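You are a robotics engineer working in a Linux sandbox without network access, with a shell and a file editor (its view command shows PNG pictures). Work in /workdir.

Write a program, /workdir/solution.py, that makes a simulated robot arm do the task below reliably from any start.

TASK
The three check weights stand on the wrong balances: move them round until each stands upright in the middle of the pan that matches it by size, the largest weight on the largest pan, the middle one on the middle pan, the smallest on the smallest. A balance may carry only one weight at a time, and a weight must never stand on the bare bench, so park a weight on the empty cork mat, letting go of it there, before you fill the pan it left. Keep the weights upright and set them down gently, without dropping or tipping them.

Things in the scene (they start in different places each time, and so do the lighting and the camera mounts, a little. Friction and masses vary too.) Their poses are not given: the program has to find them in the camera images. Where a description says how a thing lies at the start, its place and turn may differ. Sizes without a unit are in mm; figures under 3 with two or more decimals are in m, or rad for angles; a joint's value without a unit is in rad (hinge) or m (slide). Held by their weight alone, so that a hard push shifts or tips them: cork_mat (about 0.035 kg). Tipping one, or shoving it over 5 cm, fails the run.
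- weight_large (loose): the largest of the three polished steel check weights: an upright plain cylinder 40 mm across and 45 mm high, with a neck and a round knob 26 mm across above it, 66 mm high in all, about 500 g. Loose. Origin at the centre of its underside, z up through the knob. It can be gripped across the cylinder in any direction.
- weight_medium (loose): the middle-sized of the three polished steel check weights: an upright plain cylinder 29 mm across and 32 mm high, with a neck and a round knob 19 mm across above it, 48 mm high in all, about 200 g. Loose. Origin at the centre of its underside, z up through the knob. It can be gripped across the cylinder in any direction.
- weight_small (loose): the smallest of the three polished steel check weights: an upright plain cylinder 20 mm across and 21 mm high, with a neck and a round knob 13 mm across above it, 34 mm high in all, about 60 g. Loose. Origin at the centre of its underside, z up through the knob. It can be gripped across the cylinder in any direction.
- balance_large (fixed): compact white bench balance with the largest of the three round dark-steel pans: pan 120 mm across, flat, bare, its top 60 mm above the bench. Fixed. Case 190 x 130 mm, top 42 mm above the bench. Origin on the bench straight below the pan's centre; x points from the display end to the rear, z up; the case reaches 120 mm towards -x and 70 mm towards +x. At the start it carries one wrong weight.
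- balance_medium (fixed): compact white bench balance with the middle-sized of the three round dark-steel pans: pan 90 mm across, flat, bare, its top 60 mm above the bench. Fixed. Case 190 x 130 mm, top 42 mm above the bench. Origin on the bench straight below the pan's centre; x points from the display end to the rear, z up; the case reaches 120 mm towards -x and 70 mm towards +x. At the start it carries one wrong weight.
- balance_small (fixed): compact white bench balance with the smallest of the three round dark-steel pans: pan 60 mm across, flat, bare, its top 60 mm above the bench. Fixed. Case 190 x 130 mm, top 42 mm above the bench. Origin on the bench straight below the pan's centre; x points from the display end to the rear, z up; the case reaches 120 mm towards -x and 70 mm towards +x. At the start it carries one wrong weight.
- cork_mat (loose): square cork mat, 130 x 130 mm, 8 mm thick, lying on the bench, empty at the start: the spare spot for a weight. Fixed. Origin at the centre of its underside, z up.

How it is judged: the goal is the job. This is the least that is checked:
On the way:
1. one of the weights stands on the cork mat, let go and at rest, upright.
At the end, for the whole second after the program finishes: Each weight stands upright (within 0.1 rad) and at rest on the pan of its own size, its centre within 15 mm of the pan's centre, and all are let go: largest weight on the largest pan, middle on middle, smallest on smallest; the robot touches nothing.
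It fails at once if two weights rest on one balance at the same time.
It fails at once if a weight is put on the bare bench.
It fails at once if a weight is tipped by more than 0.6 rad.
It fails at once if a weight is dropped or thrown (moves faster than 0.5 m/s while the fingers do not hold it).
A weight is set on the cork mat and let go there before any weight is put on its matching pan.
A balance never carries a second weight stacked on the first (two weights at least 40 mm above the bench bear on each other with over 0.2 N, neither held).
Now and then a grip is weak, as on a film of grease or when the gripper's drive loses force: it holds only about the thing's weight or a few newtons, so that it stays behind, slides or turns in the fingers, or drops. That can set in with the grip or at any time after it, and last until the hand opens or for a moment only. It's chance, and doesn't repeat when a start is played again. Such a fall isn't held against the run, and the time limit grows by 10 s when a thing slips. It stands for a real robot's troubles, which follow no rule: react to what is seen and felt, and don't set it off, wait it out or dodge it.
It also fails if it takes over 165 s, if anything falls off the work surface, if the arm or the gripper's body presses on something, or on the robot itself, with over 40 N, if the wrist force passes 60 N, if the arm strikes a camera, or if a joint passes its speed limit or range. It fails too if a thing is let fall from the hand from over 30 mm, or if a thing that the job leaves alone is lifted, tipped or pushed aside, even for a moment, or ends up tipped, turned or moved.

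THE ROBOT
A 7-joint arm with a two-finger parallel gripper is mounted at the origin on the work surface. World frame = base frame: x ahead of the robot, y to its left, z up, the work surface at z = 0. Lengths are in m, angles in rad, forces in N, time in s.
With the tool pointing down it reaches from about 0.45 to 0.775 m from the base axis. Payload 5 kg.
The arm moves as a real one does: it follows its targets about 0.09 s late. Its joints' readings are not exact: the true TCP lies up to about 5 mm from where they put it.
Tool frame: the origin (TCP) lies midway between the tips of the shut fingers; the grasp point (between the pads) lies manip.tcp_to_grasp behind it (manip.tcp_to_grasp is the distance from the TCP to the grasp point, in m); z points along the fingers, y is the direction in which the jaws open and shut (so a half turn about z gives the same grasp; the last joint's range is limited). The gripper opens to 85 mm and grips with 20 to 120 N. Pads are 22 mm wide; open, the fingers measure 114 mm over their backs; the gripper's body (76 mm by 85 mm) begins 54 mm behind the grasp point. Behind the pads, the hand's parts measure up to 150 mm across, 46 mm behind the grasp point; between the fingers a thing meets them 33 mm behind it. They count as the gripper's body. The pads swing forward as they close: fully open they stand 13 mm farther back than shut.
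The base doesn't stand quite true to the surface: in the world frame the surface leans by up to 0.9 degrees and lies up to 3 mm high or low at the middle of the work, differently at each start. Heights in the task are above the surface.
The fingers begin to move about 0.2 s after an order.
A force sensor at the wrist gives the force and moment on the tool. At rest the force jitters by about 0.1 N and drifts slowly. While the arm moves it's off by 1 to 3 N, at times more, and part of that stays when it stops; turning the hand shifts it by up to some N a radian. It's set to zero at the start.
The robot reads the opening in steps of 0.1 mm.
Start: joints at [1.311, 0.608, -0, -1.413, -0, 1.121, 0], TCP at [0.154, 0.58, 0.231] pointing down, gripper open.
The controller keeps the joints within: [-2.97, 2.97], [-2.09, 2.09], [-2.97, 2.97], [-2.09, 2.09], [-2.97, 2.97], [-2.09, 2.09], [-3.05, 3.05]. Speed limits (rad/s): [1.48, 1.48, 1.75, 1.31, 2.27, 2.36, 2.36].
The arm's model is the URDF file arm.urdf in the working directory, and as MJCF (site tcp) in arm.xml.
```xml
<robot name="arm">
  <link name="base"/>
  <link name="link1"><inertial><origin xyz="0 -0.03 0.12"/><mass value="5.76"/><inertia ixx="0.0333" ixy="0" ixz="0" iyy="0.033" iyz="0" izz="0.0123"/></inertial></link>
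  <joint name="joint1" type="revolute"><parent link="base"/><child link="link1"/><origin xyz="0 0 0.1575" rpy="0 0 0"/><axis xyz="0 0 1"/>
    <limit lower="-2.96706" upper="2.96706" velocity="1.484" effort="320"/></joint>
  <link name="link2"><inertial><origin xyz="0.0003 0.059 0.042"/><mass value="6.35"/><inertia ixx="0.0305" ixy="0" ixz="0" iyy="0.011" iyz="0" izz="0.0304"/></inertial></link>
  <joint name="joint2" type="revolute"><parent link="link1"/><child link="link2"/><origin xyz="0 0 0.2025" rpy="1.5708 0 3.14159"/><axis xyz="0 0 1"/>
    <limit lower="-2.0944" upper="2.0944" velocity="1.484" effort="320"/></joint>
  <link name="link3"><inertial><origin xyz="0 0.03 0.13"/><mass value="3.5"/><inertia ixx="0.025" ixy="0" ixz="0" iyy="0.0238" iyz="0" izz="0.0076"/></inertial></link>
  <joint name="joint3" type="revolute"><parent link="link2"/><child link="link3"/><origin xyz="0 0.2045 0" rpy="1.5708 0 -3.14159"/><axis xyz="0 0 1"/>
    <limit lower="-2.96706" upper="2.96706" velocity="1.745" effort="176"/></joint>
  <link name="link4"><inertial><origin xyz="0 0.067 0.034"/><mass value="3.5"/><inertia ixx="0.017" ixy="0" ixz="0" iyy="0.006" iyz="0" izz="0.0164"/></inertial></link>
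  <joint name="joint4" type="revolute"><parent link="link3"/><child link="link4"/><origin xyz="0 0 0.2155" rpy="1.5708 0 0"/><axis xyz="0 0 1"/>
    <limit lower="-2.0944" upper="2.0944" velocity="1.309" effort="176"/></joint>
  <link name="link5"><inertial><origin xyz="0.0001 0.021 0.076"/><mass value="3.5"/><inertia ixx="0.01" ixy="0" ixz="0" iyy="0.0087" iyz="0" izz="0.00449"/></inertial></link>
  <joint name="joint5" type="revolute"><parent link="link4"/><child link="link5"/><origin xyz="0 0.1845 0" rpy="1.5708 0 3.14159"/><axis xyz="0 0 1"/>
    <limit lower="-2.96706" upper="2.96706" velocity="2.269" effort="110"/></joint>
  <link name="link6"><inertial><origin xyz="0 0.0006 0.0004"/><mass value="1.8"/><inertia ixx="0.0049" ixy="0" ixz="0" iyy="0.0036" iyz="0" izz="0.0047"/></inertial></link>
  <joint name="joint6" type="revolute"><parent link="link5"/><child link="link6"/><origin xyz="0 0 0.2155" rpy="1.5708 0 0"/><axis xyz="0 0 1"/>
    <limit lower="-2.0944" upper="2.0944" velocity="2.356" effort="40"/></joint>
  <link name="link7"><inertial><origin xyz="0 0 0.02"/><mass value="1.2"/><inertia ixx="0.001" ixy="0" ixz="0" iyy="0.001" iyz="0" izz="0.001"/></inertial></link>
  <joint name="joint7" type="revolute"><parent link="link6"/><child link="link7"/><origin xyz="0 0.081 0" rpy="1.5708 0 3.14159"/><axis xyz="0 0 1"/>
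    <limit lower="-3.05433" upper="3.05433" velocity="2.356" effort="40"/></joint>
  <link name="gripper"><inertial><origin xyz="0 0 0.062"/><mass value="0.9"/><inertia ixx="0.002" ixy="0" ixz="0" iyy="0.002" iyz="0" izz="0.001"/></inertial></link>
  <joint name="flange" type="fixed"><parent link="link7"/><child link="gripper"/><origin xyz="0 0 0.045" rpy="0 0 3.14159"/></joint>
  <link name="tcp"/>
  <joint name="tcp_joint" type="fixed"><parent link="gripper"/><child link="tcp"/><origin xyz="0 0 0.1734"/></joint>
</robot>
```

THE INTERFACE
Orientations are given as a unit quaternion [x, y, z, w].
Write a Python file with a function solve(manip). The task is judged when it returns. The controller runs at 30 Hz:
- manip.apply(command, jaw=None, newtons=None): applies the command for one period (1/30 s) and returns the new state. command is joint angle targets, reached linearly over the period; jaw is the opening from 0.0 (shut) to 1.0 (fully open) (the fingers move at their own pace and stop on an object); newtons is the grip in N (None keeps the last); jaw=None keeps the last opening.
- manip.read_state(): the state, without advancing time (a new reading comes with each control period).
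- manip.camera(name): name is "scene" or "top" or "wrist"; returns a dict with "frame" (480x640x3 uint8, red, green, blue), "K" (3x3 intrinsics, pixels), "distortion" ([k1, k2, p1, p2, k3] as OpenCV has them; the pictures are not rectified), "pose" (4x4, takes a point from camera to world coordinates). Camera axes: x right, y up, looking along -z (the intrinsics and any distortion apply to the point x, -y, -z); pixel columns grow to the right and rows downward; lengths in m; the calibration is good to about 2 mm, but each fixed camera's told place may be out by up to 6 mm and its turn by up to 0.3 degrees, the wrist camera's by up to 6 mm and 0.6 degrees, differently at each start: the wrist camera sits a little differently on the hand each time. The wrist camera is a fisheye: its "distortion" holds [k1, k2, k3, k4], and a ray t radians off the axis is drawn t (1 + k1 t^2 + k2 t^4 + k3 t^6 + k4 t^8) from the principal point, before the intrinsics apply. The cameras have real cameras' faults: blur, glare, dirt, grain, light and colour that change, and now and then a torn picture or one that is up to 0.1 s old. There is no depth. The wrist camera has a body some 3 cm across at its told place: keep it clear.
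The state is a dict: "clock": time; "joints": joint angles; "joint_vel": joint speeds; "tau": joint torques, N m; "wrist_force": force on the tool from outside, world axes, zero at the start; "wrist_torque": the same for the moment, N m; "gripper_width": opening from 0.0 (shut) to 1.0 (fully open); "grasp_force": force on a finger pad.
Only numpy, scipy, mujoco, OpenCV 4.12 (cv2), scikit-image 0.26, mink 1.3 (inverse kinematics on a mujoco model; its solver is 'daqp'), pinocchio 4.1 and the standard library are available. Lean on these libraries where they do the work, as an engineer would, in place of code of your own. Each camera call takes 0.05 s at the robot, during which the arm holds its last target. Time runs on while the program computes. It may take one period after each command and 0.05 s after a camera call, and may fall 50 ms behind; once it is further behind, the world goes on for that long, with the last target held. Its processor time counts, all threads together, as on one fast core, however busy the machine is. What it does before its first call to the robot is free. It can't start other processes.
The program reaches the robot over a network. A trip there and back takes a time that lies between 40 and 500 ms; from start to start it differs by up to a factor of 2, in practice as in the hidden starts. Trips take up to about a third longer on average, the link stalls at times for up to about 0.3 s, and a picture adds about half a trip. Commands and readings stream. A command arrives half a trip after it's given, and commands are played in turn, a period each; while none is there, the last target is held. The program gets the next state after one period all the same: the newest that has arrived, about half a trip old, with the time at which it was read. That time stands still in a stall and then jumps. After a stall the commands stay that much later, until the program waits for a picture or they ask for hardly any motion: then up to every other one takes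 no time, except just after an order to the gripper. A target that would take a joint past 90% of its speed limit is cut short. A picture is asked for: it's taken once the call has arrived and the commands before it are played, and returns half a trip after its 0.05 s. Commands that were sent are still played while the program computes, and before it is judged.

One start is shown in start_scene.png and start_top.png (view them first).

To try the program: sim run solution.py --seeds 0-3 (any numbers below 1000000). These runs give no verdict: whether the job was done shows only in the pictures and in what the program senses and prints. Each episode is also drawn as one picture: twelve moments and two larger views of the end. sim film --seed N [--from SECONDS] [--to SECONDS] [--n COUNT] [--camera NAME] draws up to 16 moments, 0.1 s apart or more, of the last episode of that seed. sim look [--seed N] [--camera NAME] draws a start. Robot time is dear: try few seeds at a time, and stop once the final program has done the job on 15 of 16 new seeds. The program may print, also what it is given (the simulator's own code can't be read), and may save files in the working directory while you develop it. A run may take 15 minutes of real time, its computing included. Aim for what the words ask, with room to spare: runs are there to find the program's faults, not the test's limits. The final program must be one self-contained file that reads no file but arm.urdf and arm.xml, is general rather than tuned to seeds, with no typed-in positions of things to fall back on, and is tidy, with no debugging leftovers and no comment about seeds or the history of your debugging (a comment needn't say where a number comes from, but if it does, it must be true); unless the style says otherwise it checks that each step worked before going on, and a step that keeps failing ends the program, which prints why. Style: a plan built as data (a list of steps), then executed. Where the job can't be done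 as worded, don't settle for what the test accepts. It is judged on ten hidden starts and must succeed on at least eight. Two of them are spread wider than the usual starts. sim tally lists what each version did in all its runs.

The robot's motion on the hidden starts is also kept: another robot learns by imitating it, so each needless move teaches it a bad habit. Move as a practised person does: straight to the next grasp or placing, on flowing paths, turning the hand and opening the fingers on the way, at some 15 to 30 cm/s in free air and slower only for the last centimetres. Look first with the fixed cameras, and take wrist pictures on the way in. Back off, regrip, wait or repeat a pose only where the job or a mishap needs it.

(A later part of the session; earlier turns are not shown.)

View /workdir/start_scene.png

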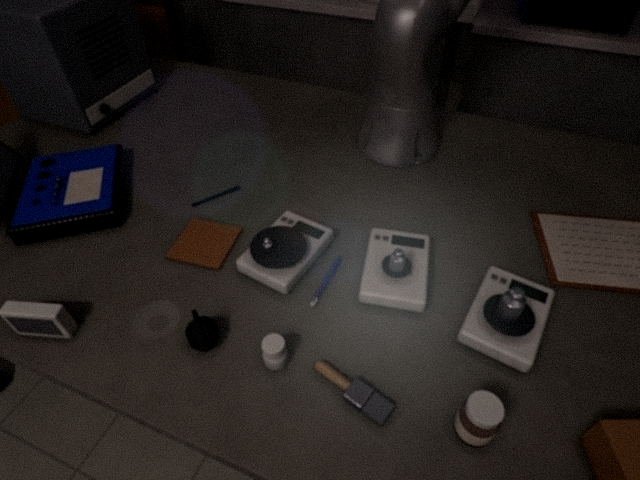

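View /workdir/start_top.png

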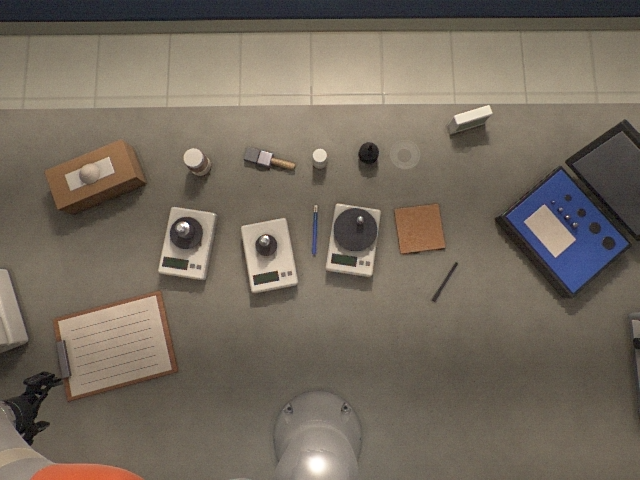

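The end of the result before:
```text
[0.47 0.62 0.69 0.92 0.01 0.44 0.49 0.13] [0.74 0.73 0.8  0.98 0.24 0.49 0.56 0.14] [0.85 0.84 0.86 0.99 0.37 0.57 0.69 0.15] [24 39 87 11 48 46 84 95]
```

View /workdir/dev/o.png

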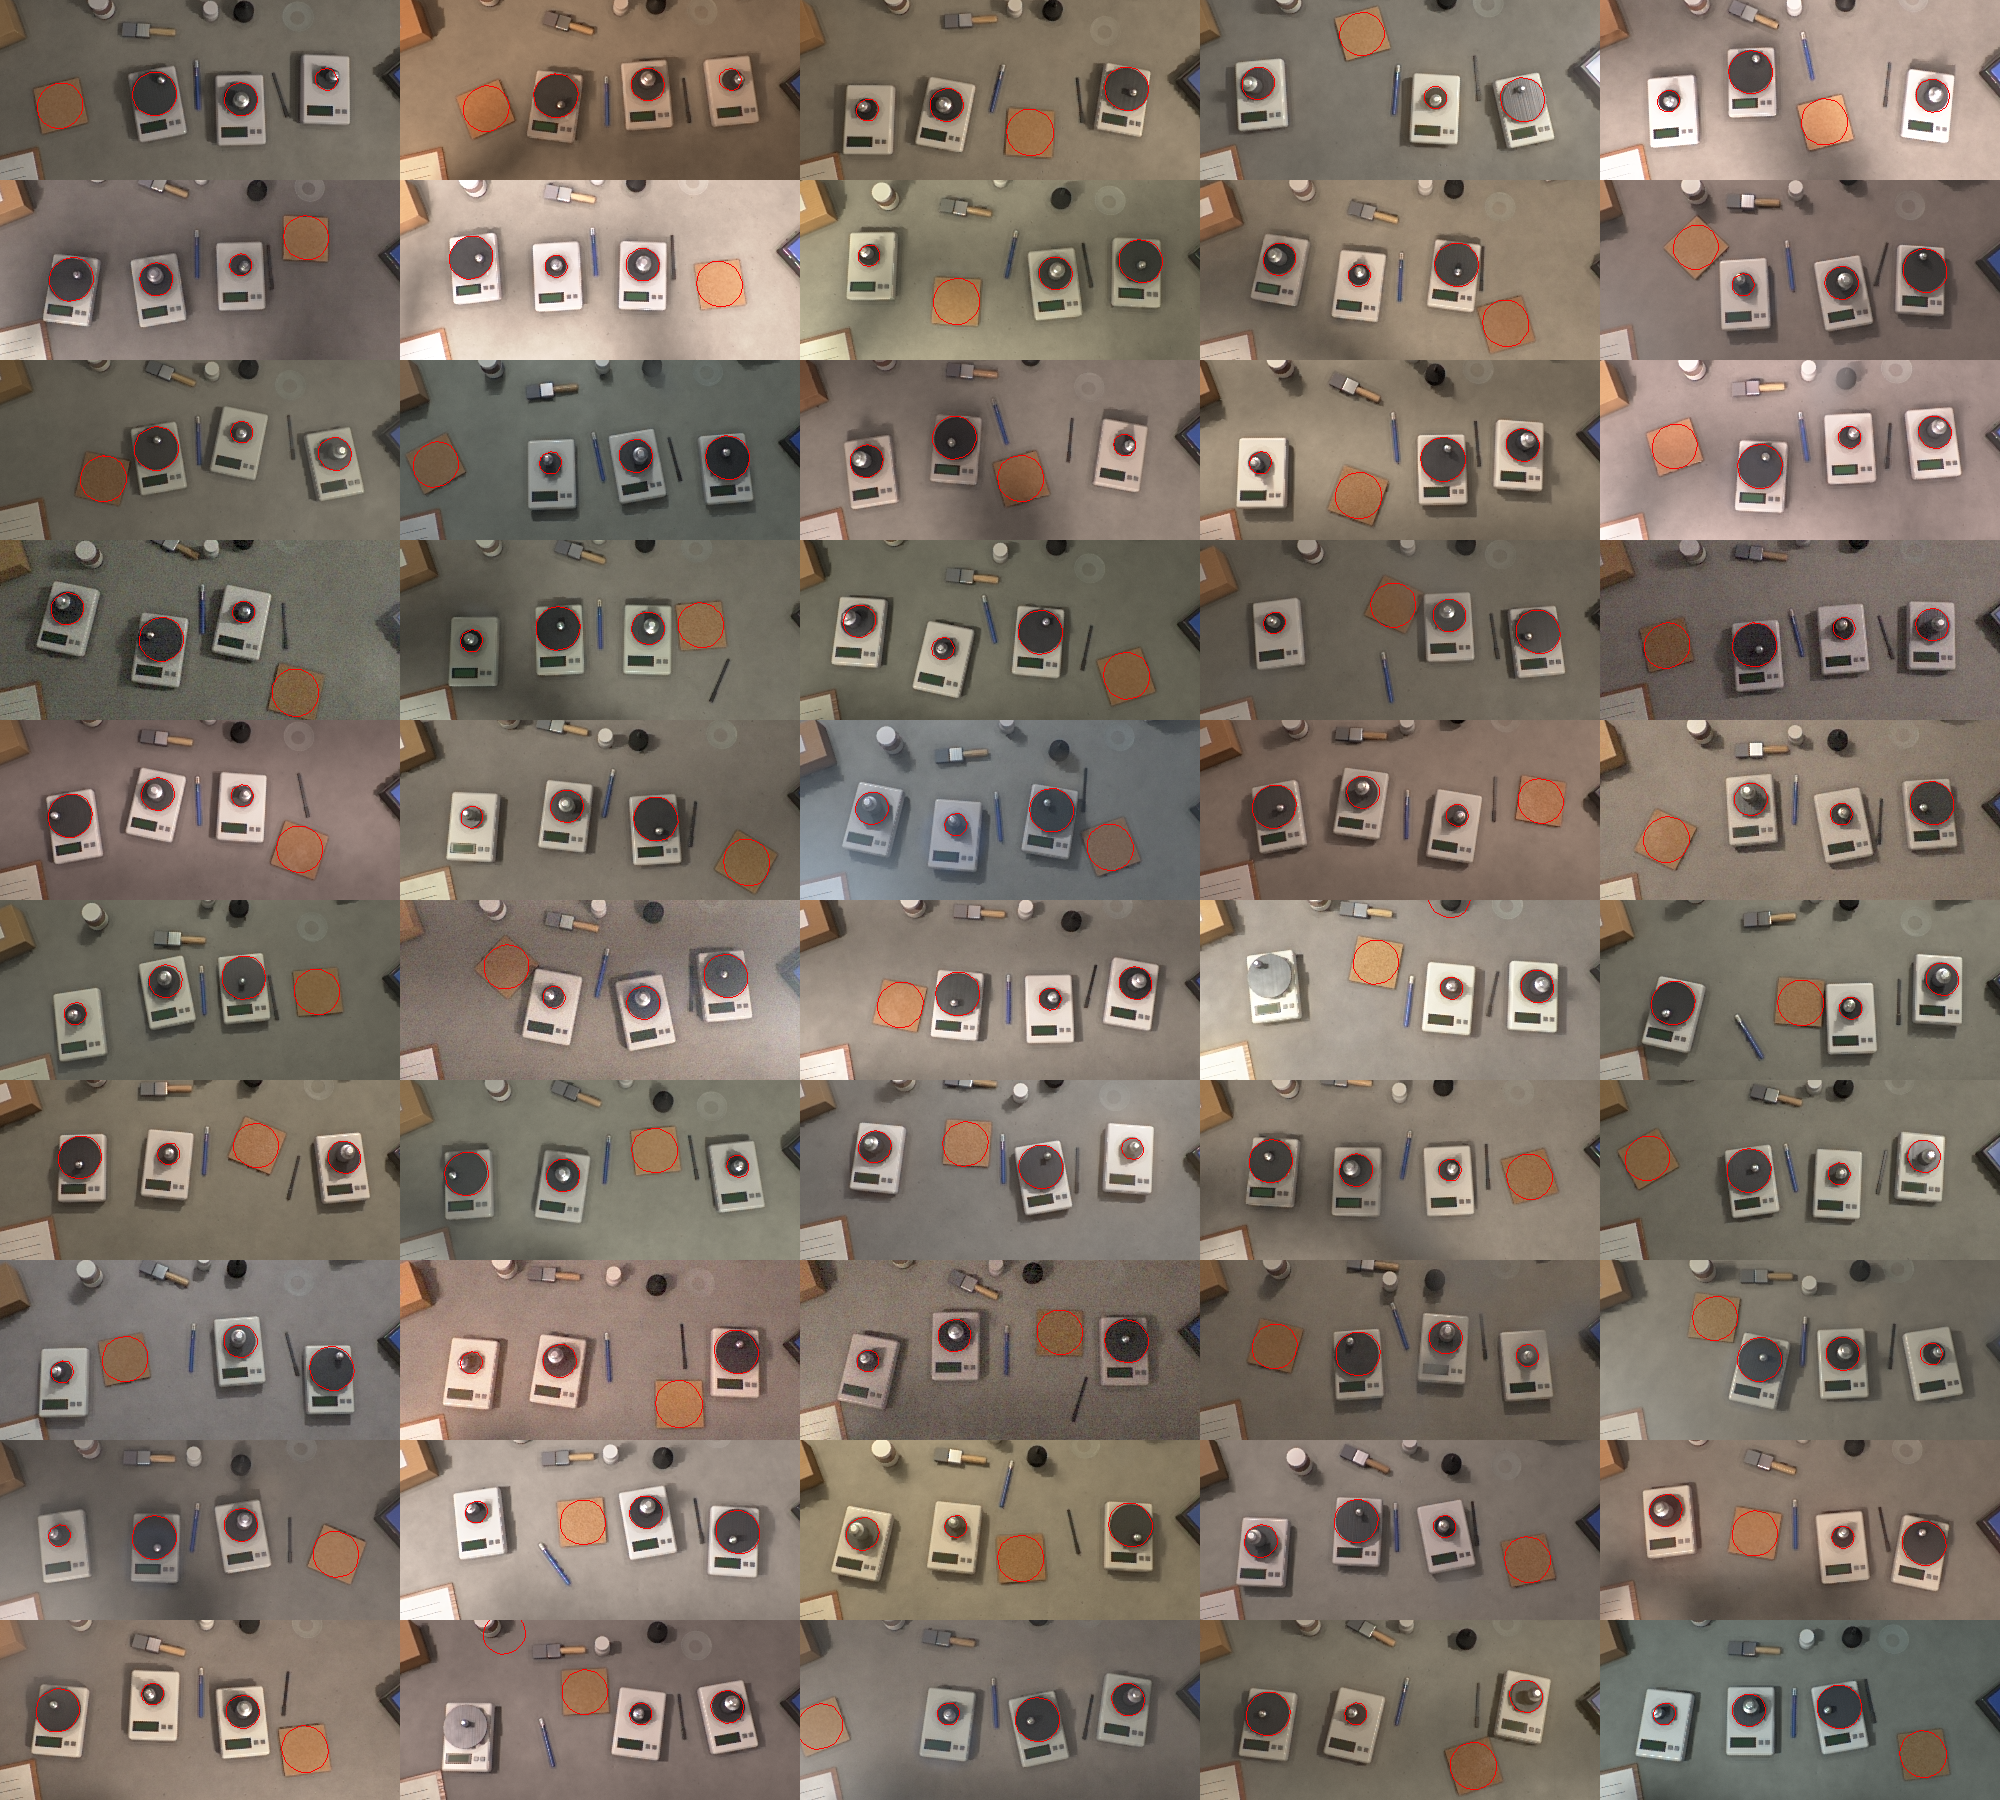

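```bash
cd /workdir; cat > dev/gather_body.py <<'E'
import mujoco, mink, pickle, time, os
from scipy.spatial.transform import Rotation
DT=1/30
model=mujoco.MjModel.from_xml_path('arm.xml')
def down(yaw): return Rotation.from_euler('z',yaw).as_matrix()@np.diag([1.,-1,-1])
class Arm:
    def __init__(s,manip):
        s.m=manip; s.st=manip.read_state(); s.cfg=mink.Configuration(model); s.cfg.update(s.st['joints'])
        s.task=mink.FrameTask('tcp','site',1.,.3); s.post=mink.PostureTask(model,[0,0,.05,0,.05,0,0]); s.post.set_target(np.zeros(7))
        p=s.cfg.get_transform_frame_to_world('tcp','site').translation(); s.c=s.cyl(p,0); s.log=[]
    def cyl(s,p,tw): return np.array([np.hypot(p[0],p[1]),np.arctan2(p[1],p[0]),p[2],tw])
    def step(s,c,**k):
        s.task.set_target(mink.SE3.from_rotation_and_translation(mink.SO3.from_matrix(down(c[1]+c[3])),np.array([c[0]*np.cos(c[1]),c[0]*np.sin(c[1]),c[2]])))
        for _ in range(2): s.cfg.integrate_inplace(mink.solve_ik(s.cfg,[s.task,s.post],1.,'daqp',1e-6),1.)
        s.c=c; s.st=s.m.apply(s.cfg.q,**k); s.log.append((c.copy(),s.cfg.q.copy(),s.st,k))
    def go(s,p,tw=0,v=.25,stop=None):
        a=s.c.copy(); b=s.cyl(p,tw); L=np.linalg.norm((b-a)*[1,.6,1,.2]); n=max(int(L/v/DT),1)
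        path=np.vstack([[a]*12,np.linspace(a,b,n+1),[b]*12]); w=np.hanning(15)[1:-1]; w/=w.sum()
        path=np.stack([np.convolve(path[:,i],w,'valid') for i in range(4)],1)
        for c in path:
            s.step(c)
            if stop and stop(): return True
    def wait(s,n,**k):
        for _ in range(n): s.step(s.c,**k)
def solve(manip):
    top=manip.camera('top'); w0=manip.camera('wrist'); o=layout(Picture(top))[0]; print(o)
    arm=Arm(manip); shots=[]
    def shot(tag):
        arm.wait(3); c=manip.camera('wrist'); shots.append((tag,c,manip.read_state(),arm.c.copy()))
    order=sorted(SIZES,key=lambda s:-o[s][1][1])
    for s in order:
        arm.go([*o[s][1],.16]); shot(s)
        if s=='large':
            arm.go([*o[s][1],.16],1.5); shot(s); arm.go([*o[s][1],.16],-1.5); shot(s); arm.go([*o[s][1],.24],0); shot(s)
        arm.go([*o[s][1],.135]); shot(s)
        if s=='large':
            yaw=o[s][2]; p=o[s][1]-.095*np.array([np.cos(yaw),np.sin(yaw)])
            arm.wait(1,jaw=0.,newtons=40); arm.go([*p,.135]); arm.go([*p,.06],v=.15); arm.wait(10); f=arm.st['wrist_force'][2]
            arm.go([*p,.03],v=.01,stop=lambda:arm.st['wrist_force'][2]-f>3); arm.wait(10); shots.append(('touch',None,arm.st,arm.c.copy())); arm.go([*p,.16]); arm.wait(1,jaw=1.)
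        arm.go([*o[s][1],.16])
    pickle.dump(dict(top=top,w0=w0,o=o,shots=shots,log=arm.log),open('dev/data/g_%d_%d.pkl'%(time.time(),os.getpid()),'wb'))
E
(sed '/^if __name__/,$d' dev/lay.py; cat dev/gather_body.py) > dev/gather.py; time sim run dev/gather.py --seeds 0-2
```

```text
seed 0: stopped at 19.29 s: the force at the wrist passed 60 N (19.29 s, 0.09 s of it while the program computed)
  peaks (forces smoothed over 0.04 s; joint_speed as a share of its limit): {'wrist_N': 60.99, 'joint_speed': 0.61}
  printed:
    {'large': (np.float32(0.77707005), array([ 0.58462019, -0.1043412 ]), np.float64(-0.17453292519943295)), 'medium': (np.float32(0.69434875), array([ 0.565, -0.365]), np.float64(0.0)), 'small': (np.float32(0.8042071), array([0.58962019, 0.3456588 ]), np.float64(-0.17453292519943295)), 'mat': (np.float32(0.93156254), array([0.635, 0.065]), np.float64(0.9162978572970231))}
seed 1: stopped at 22.46 s: the force at the wrist passed 60 N (22.46 s, 0.09 s of it while the program computed)
  peaks (forces smoothed over 0.04 s; joint_speed as a share of its limit): {'wrist_N': 61.95, 'joint_speed': 0.53}
  printed:
    {'large': (np.float32(0.7621501), array([ 0.54962019, -0.3356588 ]), np.float64(0.17453292519943295)), 'medium': (np.float32(0.8028572), array([0.55 , 0.115]), np.float64(0.0)), 'small': (np.float32(0.826342), array([ 0.525, -0.11 ]), np.float64(0.0)), 'mat': (np.float32(0.9780998), array([0.455, 0.275]), np.float64(0.1308996938995747))}
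seed 2: stopped at 22.04 s: the force at the wrist passed 60 N (22.04 s, 0.09 s of it while the program computed)
  peaks (forces smoothed over 0.04 s; joint_speed as a share of its limit): {'wrist_N': 61.49, 'joint_speed': 0.58}
  printed:
    {'large': (np.float32(0.79718107), array([ 0.56462019, -0.1143412 ]), np.float64(-0.17453292519943295)), 'medium': (np.float32(0.7892458), array([0.53462019, 0.1256588 ]), np.float64(-0.17453292519943295)), 'small': (np.float32(0.79968256), array([0.54962019, 0.3606588 ]), np.float64(-0.17453292519943295)), 'mat': (np.float32(0.9848839), array([ 0.455, -0.34 ]), np.float64(1.3089969389957472))}
seed 0 drawn, picture: /workdir/pics/film_7_0.png
seed 1 drawn, picture: /workdir/pics/film_7_1.png
seed 2 drawn, picture: /workdir/pics/film_7_2.png
3 run

real	0m23.880s
user	0m0.025s
sys	0m0.013s
```

View /workdir/pics/film_7_0.png

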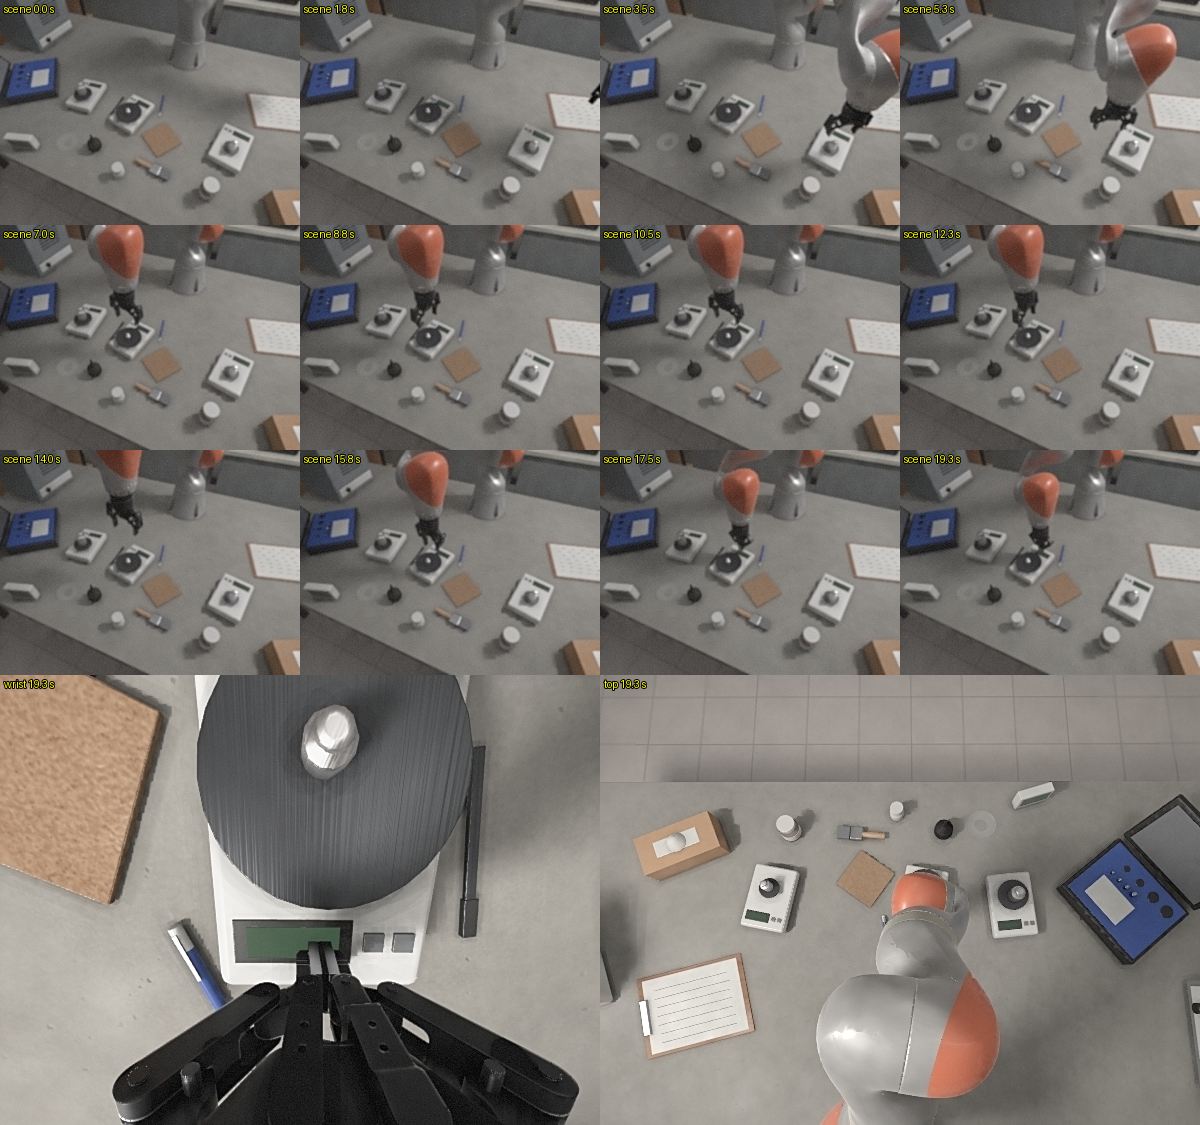

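```bash
cd /workdir; python3 - <<'E'
s=open('dev/gather_body.py').read()
i=s.index("    order=sorted")
s=s[:i]+'''    order=sorted(SIZES,key=lambda s:-o[s][1][1])
    fn='dev/data/g_%d_%d.pkl'%(time.time(),os.getpid())
    def save(): pickle.dump(dict(top=top,w0=w0,o=o,shots=shots,log=arm.log),open(fn,'wb'))
    for s in order:
        arm.go([*o[s][1],.16]); shot(s)
        if s=='large':
            arm.go([*o[s][1],.16],1.5); shot(s); arm.go([*o[s][1],.16],-1.5); shot(s); arm.go([*o[s][1],.24],0); shot(s)
        arm.go([*o[s][1],.135]); shot(s)
    save(); s='large'
    yaw=o[s][2]; p=o[s][1]-.095*np.array([np.cos(yaw),np.sin(yaw)])
    arm.wait(1,jaw=0.,newtons=40); arm.go([*p,.15]); arm.go([*p,.053],v=.15); arm.wait(10); f=arm.st['wrist_force'][2]
    arm.go([*p,.03],v=.003,stop=lambda:arm.st['wrist_force'][2]-f>2); arm.wait(12); shots.append(('touch',None,arm.st,arm.c.copy())); arm.go([*p,.07]); save(); print(fn)
'''
open('dev/gather_body.py','w').write(s)
E
(sed '/^if __name__/,$d' dev/lay.py; cat dev/gather_body.py) > dev/gather.py; time sim run dev/gather.py --seeds 4-6
```

```text
seed 4: ran (23.27 s, 0.1 s of it while the program computed)
  peaks (forces smoothed over 0.04 s; joint_speed as a share of its limit): {'wrist_N': 20.51, 'joint_speed': 0.68}
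  printed:
    {'large': (np.float32(0.76714724), array([ 0.58962019, -0.3593412 ]), np.float64(-0.17453292519943295)), 'medium': (np.float32(0.7180039), array([0.58462019, 0.1206588 ]), np.float64(-0.17453292519943295)), 'small': (np.float32(0.81718236), array([0.54 , 0.365]), np.float64(0.0)), 'mat': (np.float32(0.97452855), array([ 0.66, -0.06]), np.float64(0.5235987755982988))}
    dev/data/g_1799218007_17427.pkl
seed 5: ran (25.64 s, 0.1 s of it while the program computed)
  peaks (forces smoothed over 0.04 s; joint_speed as a share of its limit): {'wrist_N': 17.9, 'joint_speed': 0.53}
  printed:
    {'large': (np.float32(0.72285974), array([0.545, 0.375]), np.float64(0.0)), 'medium': (np.float32(0.7904763), array([ 0.50462019, -0.1243412 ]), np.float64(-0.17453292519943295)), 'small': (np.float32(0.7864792), array([ 0.57462019, -0.3443412 ]), np.float64(-0.17453292519943295)), 'mat': (np.float32(0.98459524), array([0.61, 0.11]), np.float64(0.39269908169872414))}
    dev/data/g_1799218006_17426.pkl
seed 6: ran (23.61 s, 0.1 s of it while the program computed)
  peaks (forces smoothed over 0.04 s; joint_speed as a share of its limit): {'wrist_N': 45.17, 'joint_speed': 0.53}
  printed:
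    {'large': (np.float32(0.803306), array([0.565, 0.11 ]), np.float64(0.0)), 'medium': (np.float32(0.76763934), array([ 0.6  , -0.115]), np.float64(0.0)), 'small': (np.float32(0.745366), array([0.49962019, 0.3743412 ]), np.float64(0.17453292519943295)), 'mat': (np.float32(0.9792727), array([ 0.545, -0.385]), np.float64(0.1308996938995747))}
    dev/data/g_1799218007_17430.pkl
seed 4 drawn, picture: /workdir/pics/film_10_4.png
seed 5 drawn, picture: /workdir/pics/film_10_5.png
seed 6 drawn, picture: /workdir/pics/film_10_6.png
3 run

real	0m27.947s
user	0m0.031s
sys	0m0.004s
```

```bash
cd /workdir; cat > dev/t3.py <<'E'
import pickle,glob,cv2,numpy as np,mujoco
np.set_printoptions(precision=2,suppress=True,linewidth=150)
m=mujoco.MjModel.from_xml_path('arm.xml');d=mujoco.MjData(m)
def fk(q):
    d.qpos[:]=q;mujoco.mj_kinematics(m,d);return d.site_xpos[0].copy()
rows=[]
for f in sorted(glob.glob('dev/data/g_*')):
    o=pickle.load(open(f,'rb'))
    L=o['log']; fz=np.array([l[2]['wrist_force'][2] for l in L]); k=fz.argmax()
    print(f)
    for l in L[k-22:k+8]: print('%.2f cmd %.2f z %.2f'%(l[2]['clock'],l[0][2]*1e3,fk(l[2]['joints'])[2]*1e3),l[2]['wrist_force'])
    print([ (np.round((fk(s[2]['joints'])-[s[3][0]*np.cos(s[3][1]),s[3][0]*np.sin(s[3][1]),s[3][2]])*1e3,2).tolist()) for s in o['shots']])
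    ims=[s[1]['frame'][80:400,160:500,::-1] for s in o['shots'] if s[1] and abs(s[3][3])<.1 and s[3][2]<.2]
    rows.append(np.hstack(ims))
cv2.imwrite('dev/o.png',np.vstack(rows))
E
python3 dev/t3.py
```

View /workdir/dev/o.png

```text
dev/data/g_1799218006_17426.pkl
22.83 cmd 50.09 z 50.57 [ 0.56 -0.17  0.2 ]
22.87 cmd 49.99 z 50.48 [ 0.64 -0.09  0.13]
22.90 cmd 49.89 z 50.38 [ 0.64 -0.05  0.12]
22.93 cmd 49.79 z 50.27 [ 0.61 -0.01  0.16]
22.97 cmd 49.69 z 50.17 [0.63 0.   0.05]
22.99 cmd 49.59 z 50.10 [0.62 0.06 0.11]
23.03 cmd 49.48 z 49.97 [ 0.72 -0.09  0.11]
23.07 cmd 49.38 z 49.87 [ 0.75 -0.1  -0.07]
23.10 cmd 49.28 z 49.77 [ 0.77 -0.1  -0.05]
23.13 cmd 49.18 z 49.67 [ 0.61 -0.01  0.06]
23.17 cmd 49.08 z 49.57 [ 0.63 -0.2  -0.02]
23.20 cmd 48.98 z 49.47 [ 0.55 -0.08  0.01]
23.23 cmd 48.88 z 49.37 [ 0.54 -0.16  0.1 ]
23.27 cmd 48.78 z 49.27 [ 0.52 -0.1   0.07]
23.30 cmd 48.68 z 49.17 [ 0.5  -0.06  0.06]
23.33 cmd 48.58 z 49.07 [ 0.39 -0.02  1.72]
23.37 cmd 48.48 z 49.01 [-0.49 -0.86  5.37]
23.40 cmd 48.48 z 48.97 [-1.12 -1.49  8.47]
23.43 cmd 48.48 z 48.94 [-1.73 -2.01 11.42]
23.47 cmd 48.48 z 48.91 [-2.4  -2.6  14.62]
23.50 cmd 48.48 z 48.90 [-2.95 -3.08 16.61]
23.53 cmd 48.48 z 48.89 [-3.17 -3.13 16.87]
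23.57 cmd 48.48 z 48.89 [-3.28 -3.26 17.34]
23.60 cmd 48.48 z 48.89 [-3.36 -3.3  17.26]
23.63 cmd 48.48 z 48.89 [-3.48 -3.32 17.19]
23.67 cmd 48.48 z 48.89 [-3.43 -3.38 17.16]
23.70 cmd 48.48 z 48.89 [-3.41 -3.45 17.15]
23.73 cmd 48.48 z 48.89 [-3.46 -3.29 17.17]
23.77 cmd 48.48 z 48.89 [-3.28 -3.32 17.19]
23.80 cmd 48.48 z 48.89 [-3.37 -3.31 17.25]
[[-0.0, -0.01, -0.01], [0.0, 0.0, 0.0], [-0.0, 0.0, 0.0], [0.0, 0.0, -0.0], [-0.02, -0.01, -0.0], [0.01, -0.0, 0.0], [-0.03, 0.01, 0.01], [-0.06, 0.05, -0.05], [-0.02, 0.01, -0.0], [0.03, 0.04, 0.41]]
dev/data/g_1799218007_17427.pkl
20.54 cmd 49.79 z 50.35 [0.63 1.81 0.09]
20.57 cmd 49.69 z 50.25 [0.73 1.87 0.29]
20.61 cmd 49.59 z 50.15 [0.63 1.9  0.17]
20.63 cmd 49.48 z 50.07 [0.57 1.92 0.22]
20.67 cmd 49.38 z 49.97 [0.74 1.97 0.15]
20.71 cmd 49.28 z 49.85 [0.62 1.76 0.25]
20.73 cmd 49.18 z 49.77 [0.68 1.87 0.08]
20.77 cmd 49.08 z 49.65 [0.73 1.89 0.13]
20.81 cmd 48.98 z 49.54 [0.57 1.88 0.09]
20.84 cmd 48.88 z 49.44 [0.74 1.89 0.15]
20.88 cmd 48.78 z 49.34 [0.72 1.91 0.17]
20.90 cmd 48.68 z 49.27 [0.65 1.78 0.23]
20.94 cmd 48.58 z 49.14 [0.48 1.83 0.72]
20.97 cmd 48.48 z 49.09 [-0.36  2.33  5.09]
21.00 cmd 48.48 z 49.07 [-1.16  3.01  8.06]
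21.03 cmd 48.48 z 49.04 [-2.07  3.65 11.19]
21.07 cmd 48.48 z 49.01 [-2.93  4.34 14.84]
21.10 cmd 48.48 z 49.00 [-3.55  4.75 17.42]
21.14 cmd 48.48 z 48.98 [-4.14  5.04 19.27]
21.18 cmd 48.48 z 48.98 [-4.33  5.35 19.72]
21.21 cmd 48.48 z 48.98 [-4.45  5.19 19.68]
21.24 cmd 48.48 z 48.98 [-4.4   5.34 19.78]
21.27 cmd 48.48 z 48.98 [-4.56  5.38 19.85]
21.31 cmd 48.48 z 48.98 [-4.38  5.2  19.77]
21.34 cmd 48.48 z 48.98 [-4.43  5.34 19.7 ]
21.38 cmd 48.48 z 48.98 [-4.58  5.32 19.79]
21.40 cmd 48.48 z 48.98 [-4.53  5.25 19.72]
21.43 cmd 48.56 z 48.98 [-4.53  5.22 19.81]
21.47 cmd 48.92 z 48.98 [-4.43  5.21 19.83]
21.51 cmd 49.81 z 48.98 [-4.4   5.45 19.78]
[[-0.0, -0.01, -0.0], [-0.02, -0.01, -0.0], [0.02, 0.01, 0.01], [-0.02, -0.01, 0.0], [-0.01, -0.0, -0.01], [0.0, 0.0, 0.0], [0.0, 0.0, 0.0], [0.0, -0.0, -0.0], [-0.02, 0.01, -0.0], [0.03, -0.03, 0.5]]
dev/data/g_1799218007_17430.pkl
21.01 cmd 47.68 z 48.64 [ 0.65 -1.29  0.24]
21.04 cmd 47.58 z 48.54 [ 0.72 -1.23  0.22]
21.08 cmd 47.48 z 48.41 [ 0.77 -1.11  0.17]
21.12 cmd 47.38 z 48.32 [ 0.83 -1.28  0.26]
21.14 cmd 47.28 z 48.24 [ 0.82 -1.03  0.17]
21.18 cmd 47.17 z 48.11 [ 0.67 -1.16  0.14]
21.22 cmd 47.07 z 48.01 [ 0.86 -1.08  0.01]
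21.25 cmd 46.97 z 47.91 [ 0.79 -1.02  0.13]
21.27 cmd 46.87 z 47.84 [ 0.91 -1.09  0.09]
21.32 cmd 46.77 z 47.72 [ 0.42 -1.06  3.86]
21.35 cmd 46.77 z 47.67 [-1.2  -1.48 10.29]
21.38 cmd 46.77 z 47.65 [-1.77 -1.68 13.72]
21.42 cmd 46.77 z 47.61 [-3.18 -1.96 19.46]
21.44 cmd 46.77 z 47.59 [-3.85 -2.24 22.93]
21.48 cmd 46.77 z 47.56 [-5.09 -2.44 27.63]
21.52 cmd 46.77 z 47.53 [-6.38 -2.74 33.25]
21.54 cmd 46.77 z 47.51 [-7.21 -2.93 36.86]
21.58 cmd 46.77 z 47.48 [-8.42 -3.31 42.05]
21.62 cmd 46.77 z 47.47 [-8.88 -3.22 43.77]
21.65 cmd 46.77 z 47.47 [-9.15 -3.39 44.  ]
21.68 cmd 46.77 z 47.47 [-9.05 -3.27 44.16]
21.72 cmd 46.77 z 47.47 [-9.07 -3.46 44.22]
21.75 cmd 46.77 z 47.47 [-9.21 -3.46 44.38]
21.77 cmd 46.86 z 47.47 [-9.28 -3.39 44.34]
21.82 cmd 47.25 z 47.46 [-9.19 -3.45 44.11]
21.84 cmd 48.21 z 47.47 [-9.24 -3.45 44.26]
21.88 cmd 49.87 z 47.47 [-9.07 -3.48 43.82]
21.92 cmd 52.23 z 47.50 [-8.43 -3.2  39.88]
21.94 cmd 55.15 z 47.56 [-6.58 -2.72 30.3 ]
21.98 cmd 58.39 z 47.84 [ 0.97 -1.18 -1.19]
[[-0.01, -0.01, -0.0], [-0.02, -0.01, 0.0], [0.01, -0.0, 0.0], [-0.0, -0.0, -0.0], [0.0, 0.0, 0.0], [-0.0, 0.0, -0.0], [-0.02, -0.0, 0.0], [-0.0, -0.01, -0.0], [-0.02, 0.0, 0.0], [0.06, 0.02, 0.69]]
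```

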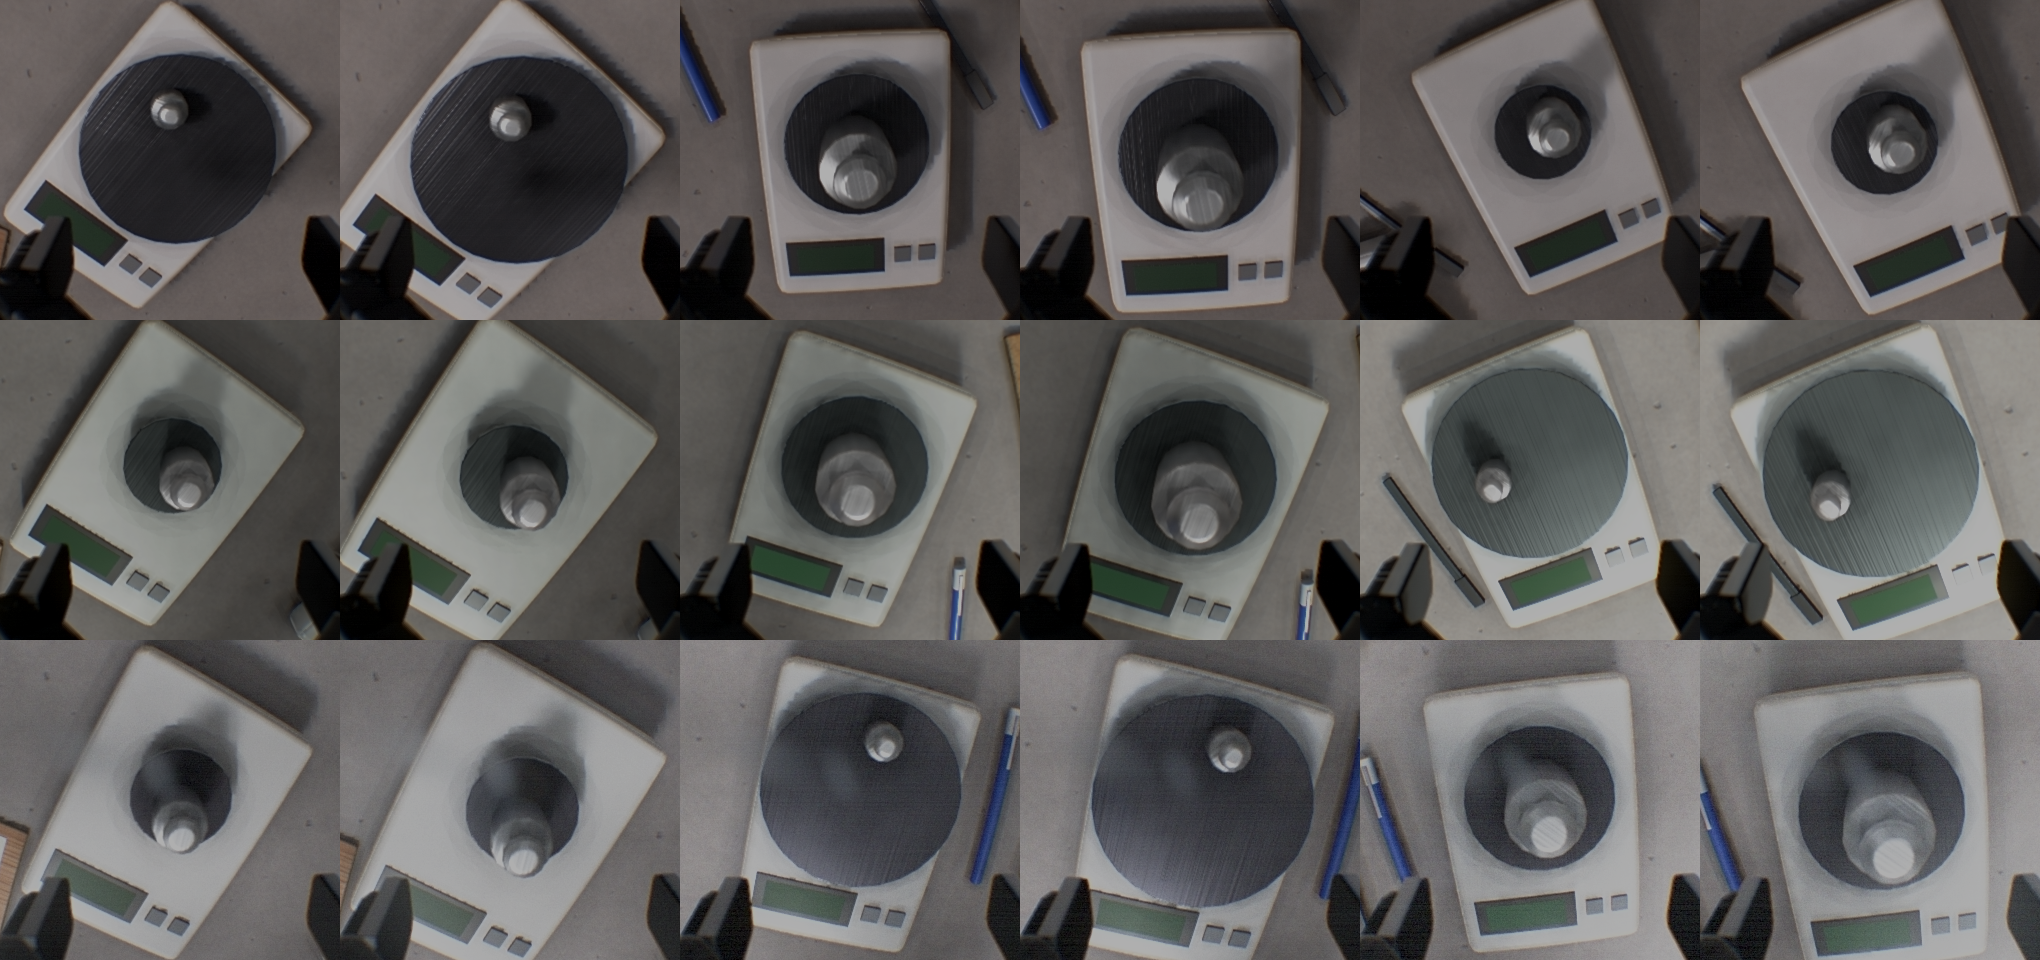

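```bash
cd /workdir; python3 - <<'E'
import cv2,numpy as np
im=cv2.imread('dev/o.png')
pts=[(1199,182),(1196,495),(1888,830),(1896,145),(530,495),(522,842),(510,118),(1830,495),(1229,750)]
ims=[cv2.resize(im[y-65:y+65,x-65:x+65],None,fx=4,fy=4,interpolation=cv2.INTER_CUBIC) for x,y in pts]
cv2.imwrite('dev/o2.png',np.vstack([np.hstack(ims[i*3:i*3+3]) for i in range(3)]))
E
sim film --seed 4 --from 19 --to 23 --n 2 --camera wrist
```

View /workdir/dev/o2.png

```text
picture: /workdir/pics/part_0_4.png
```

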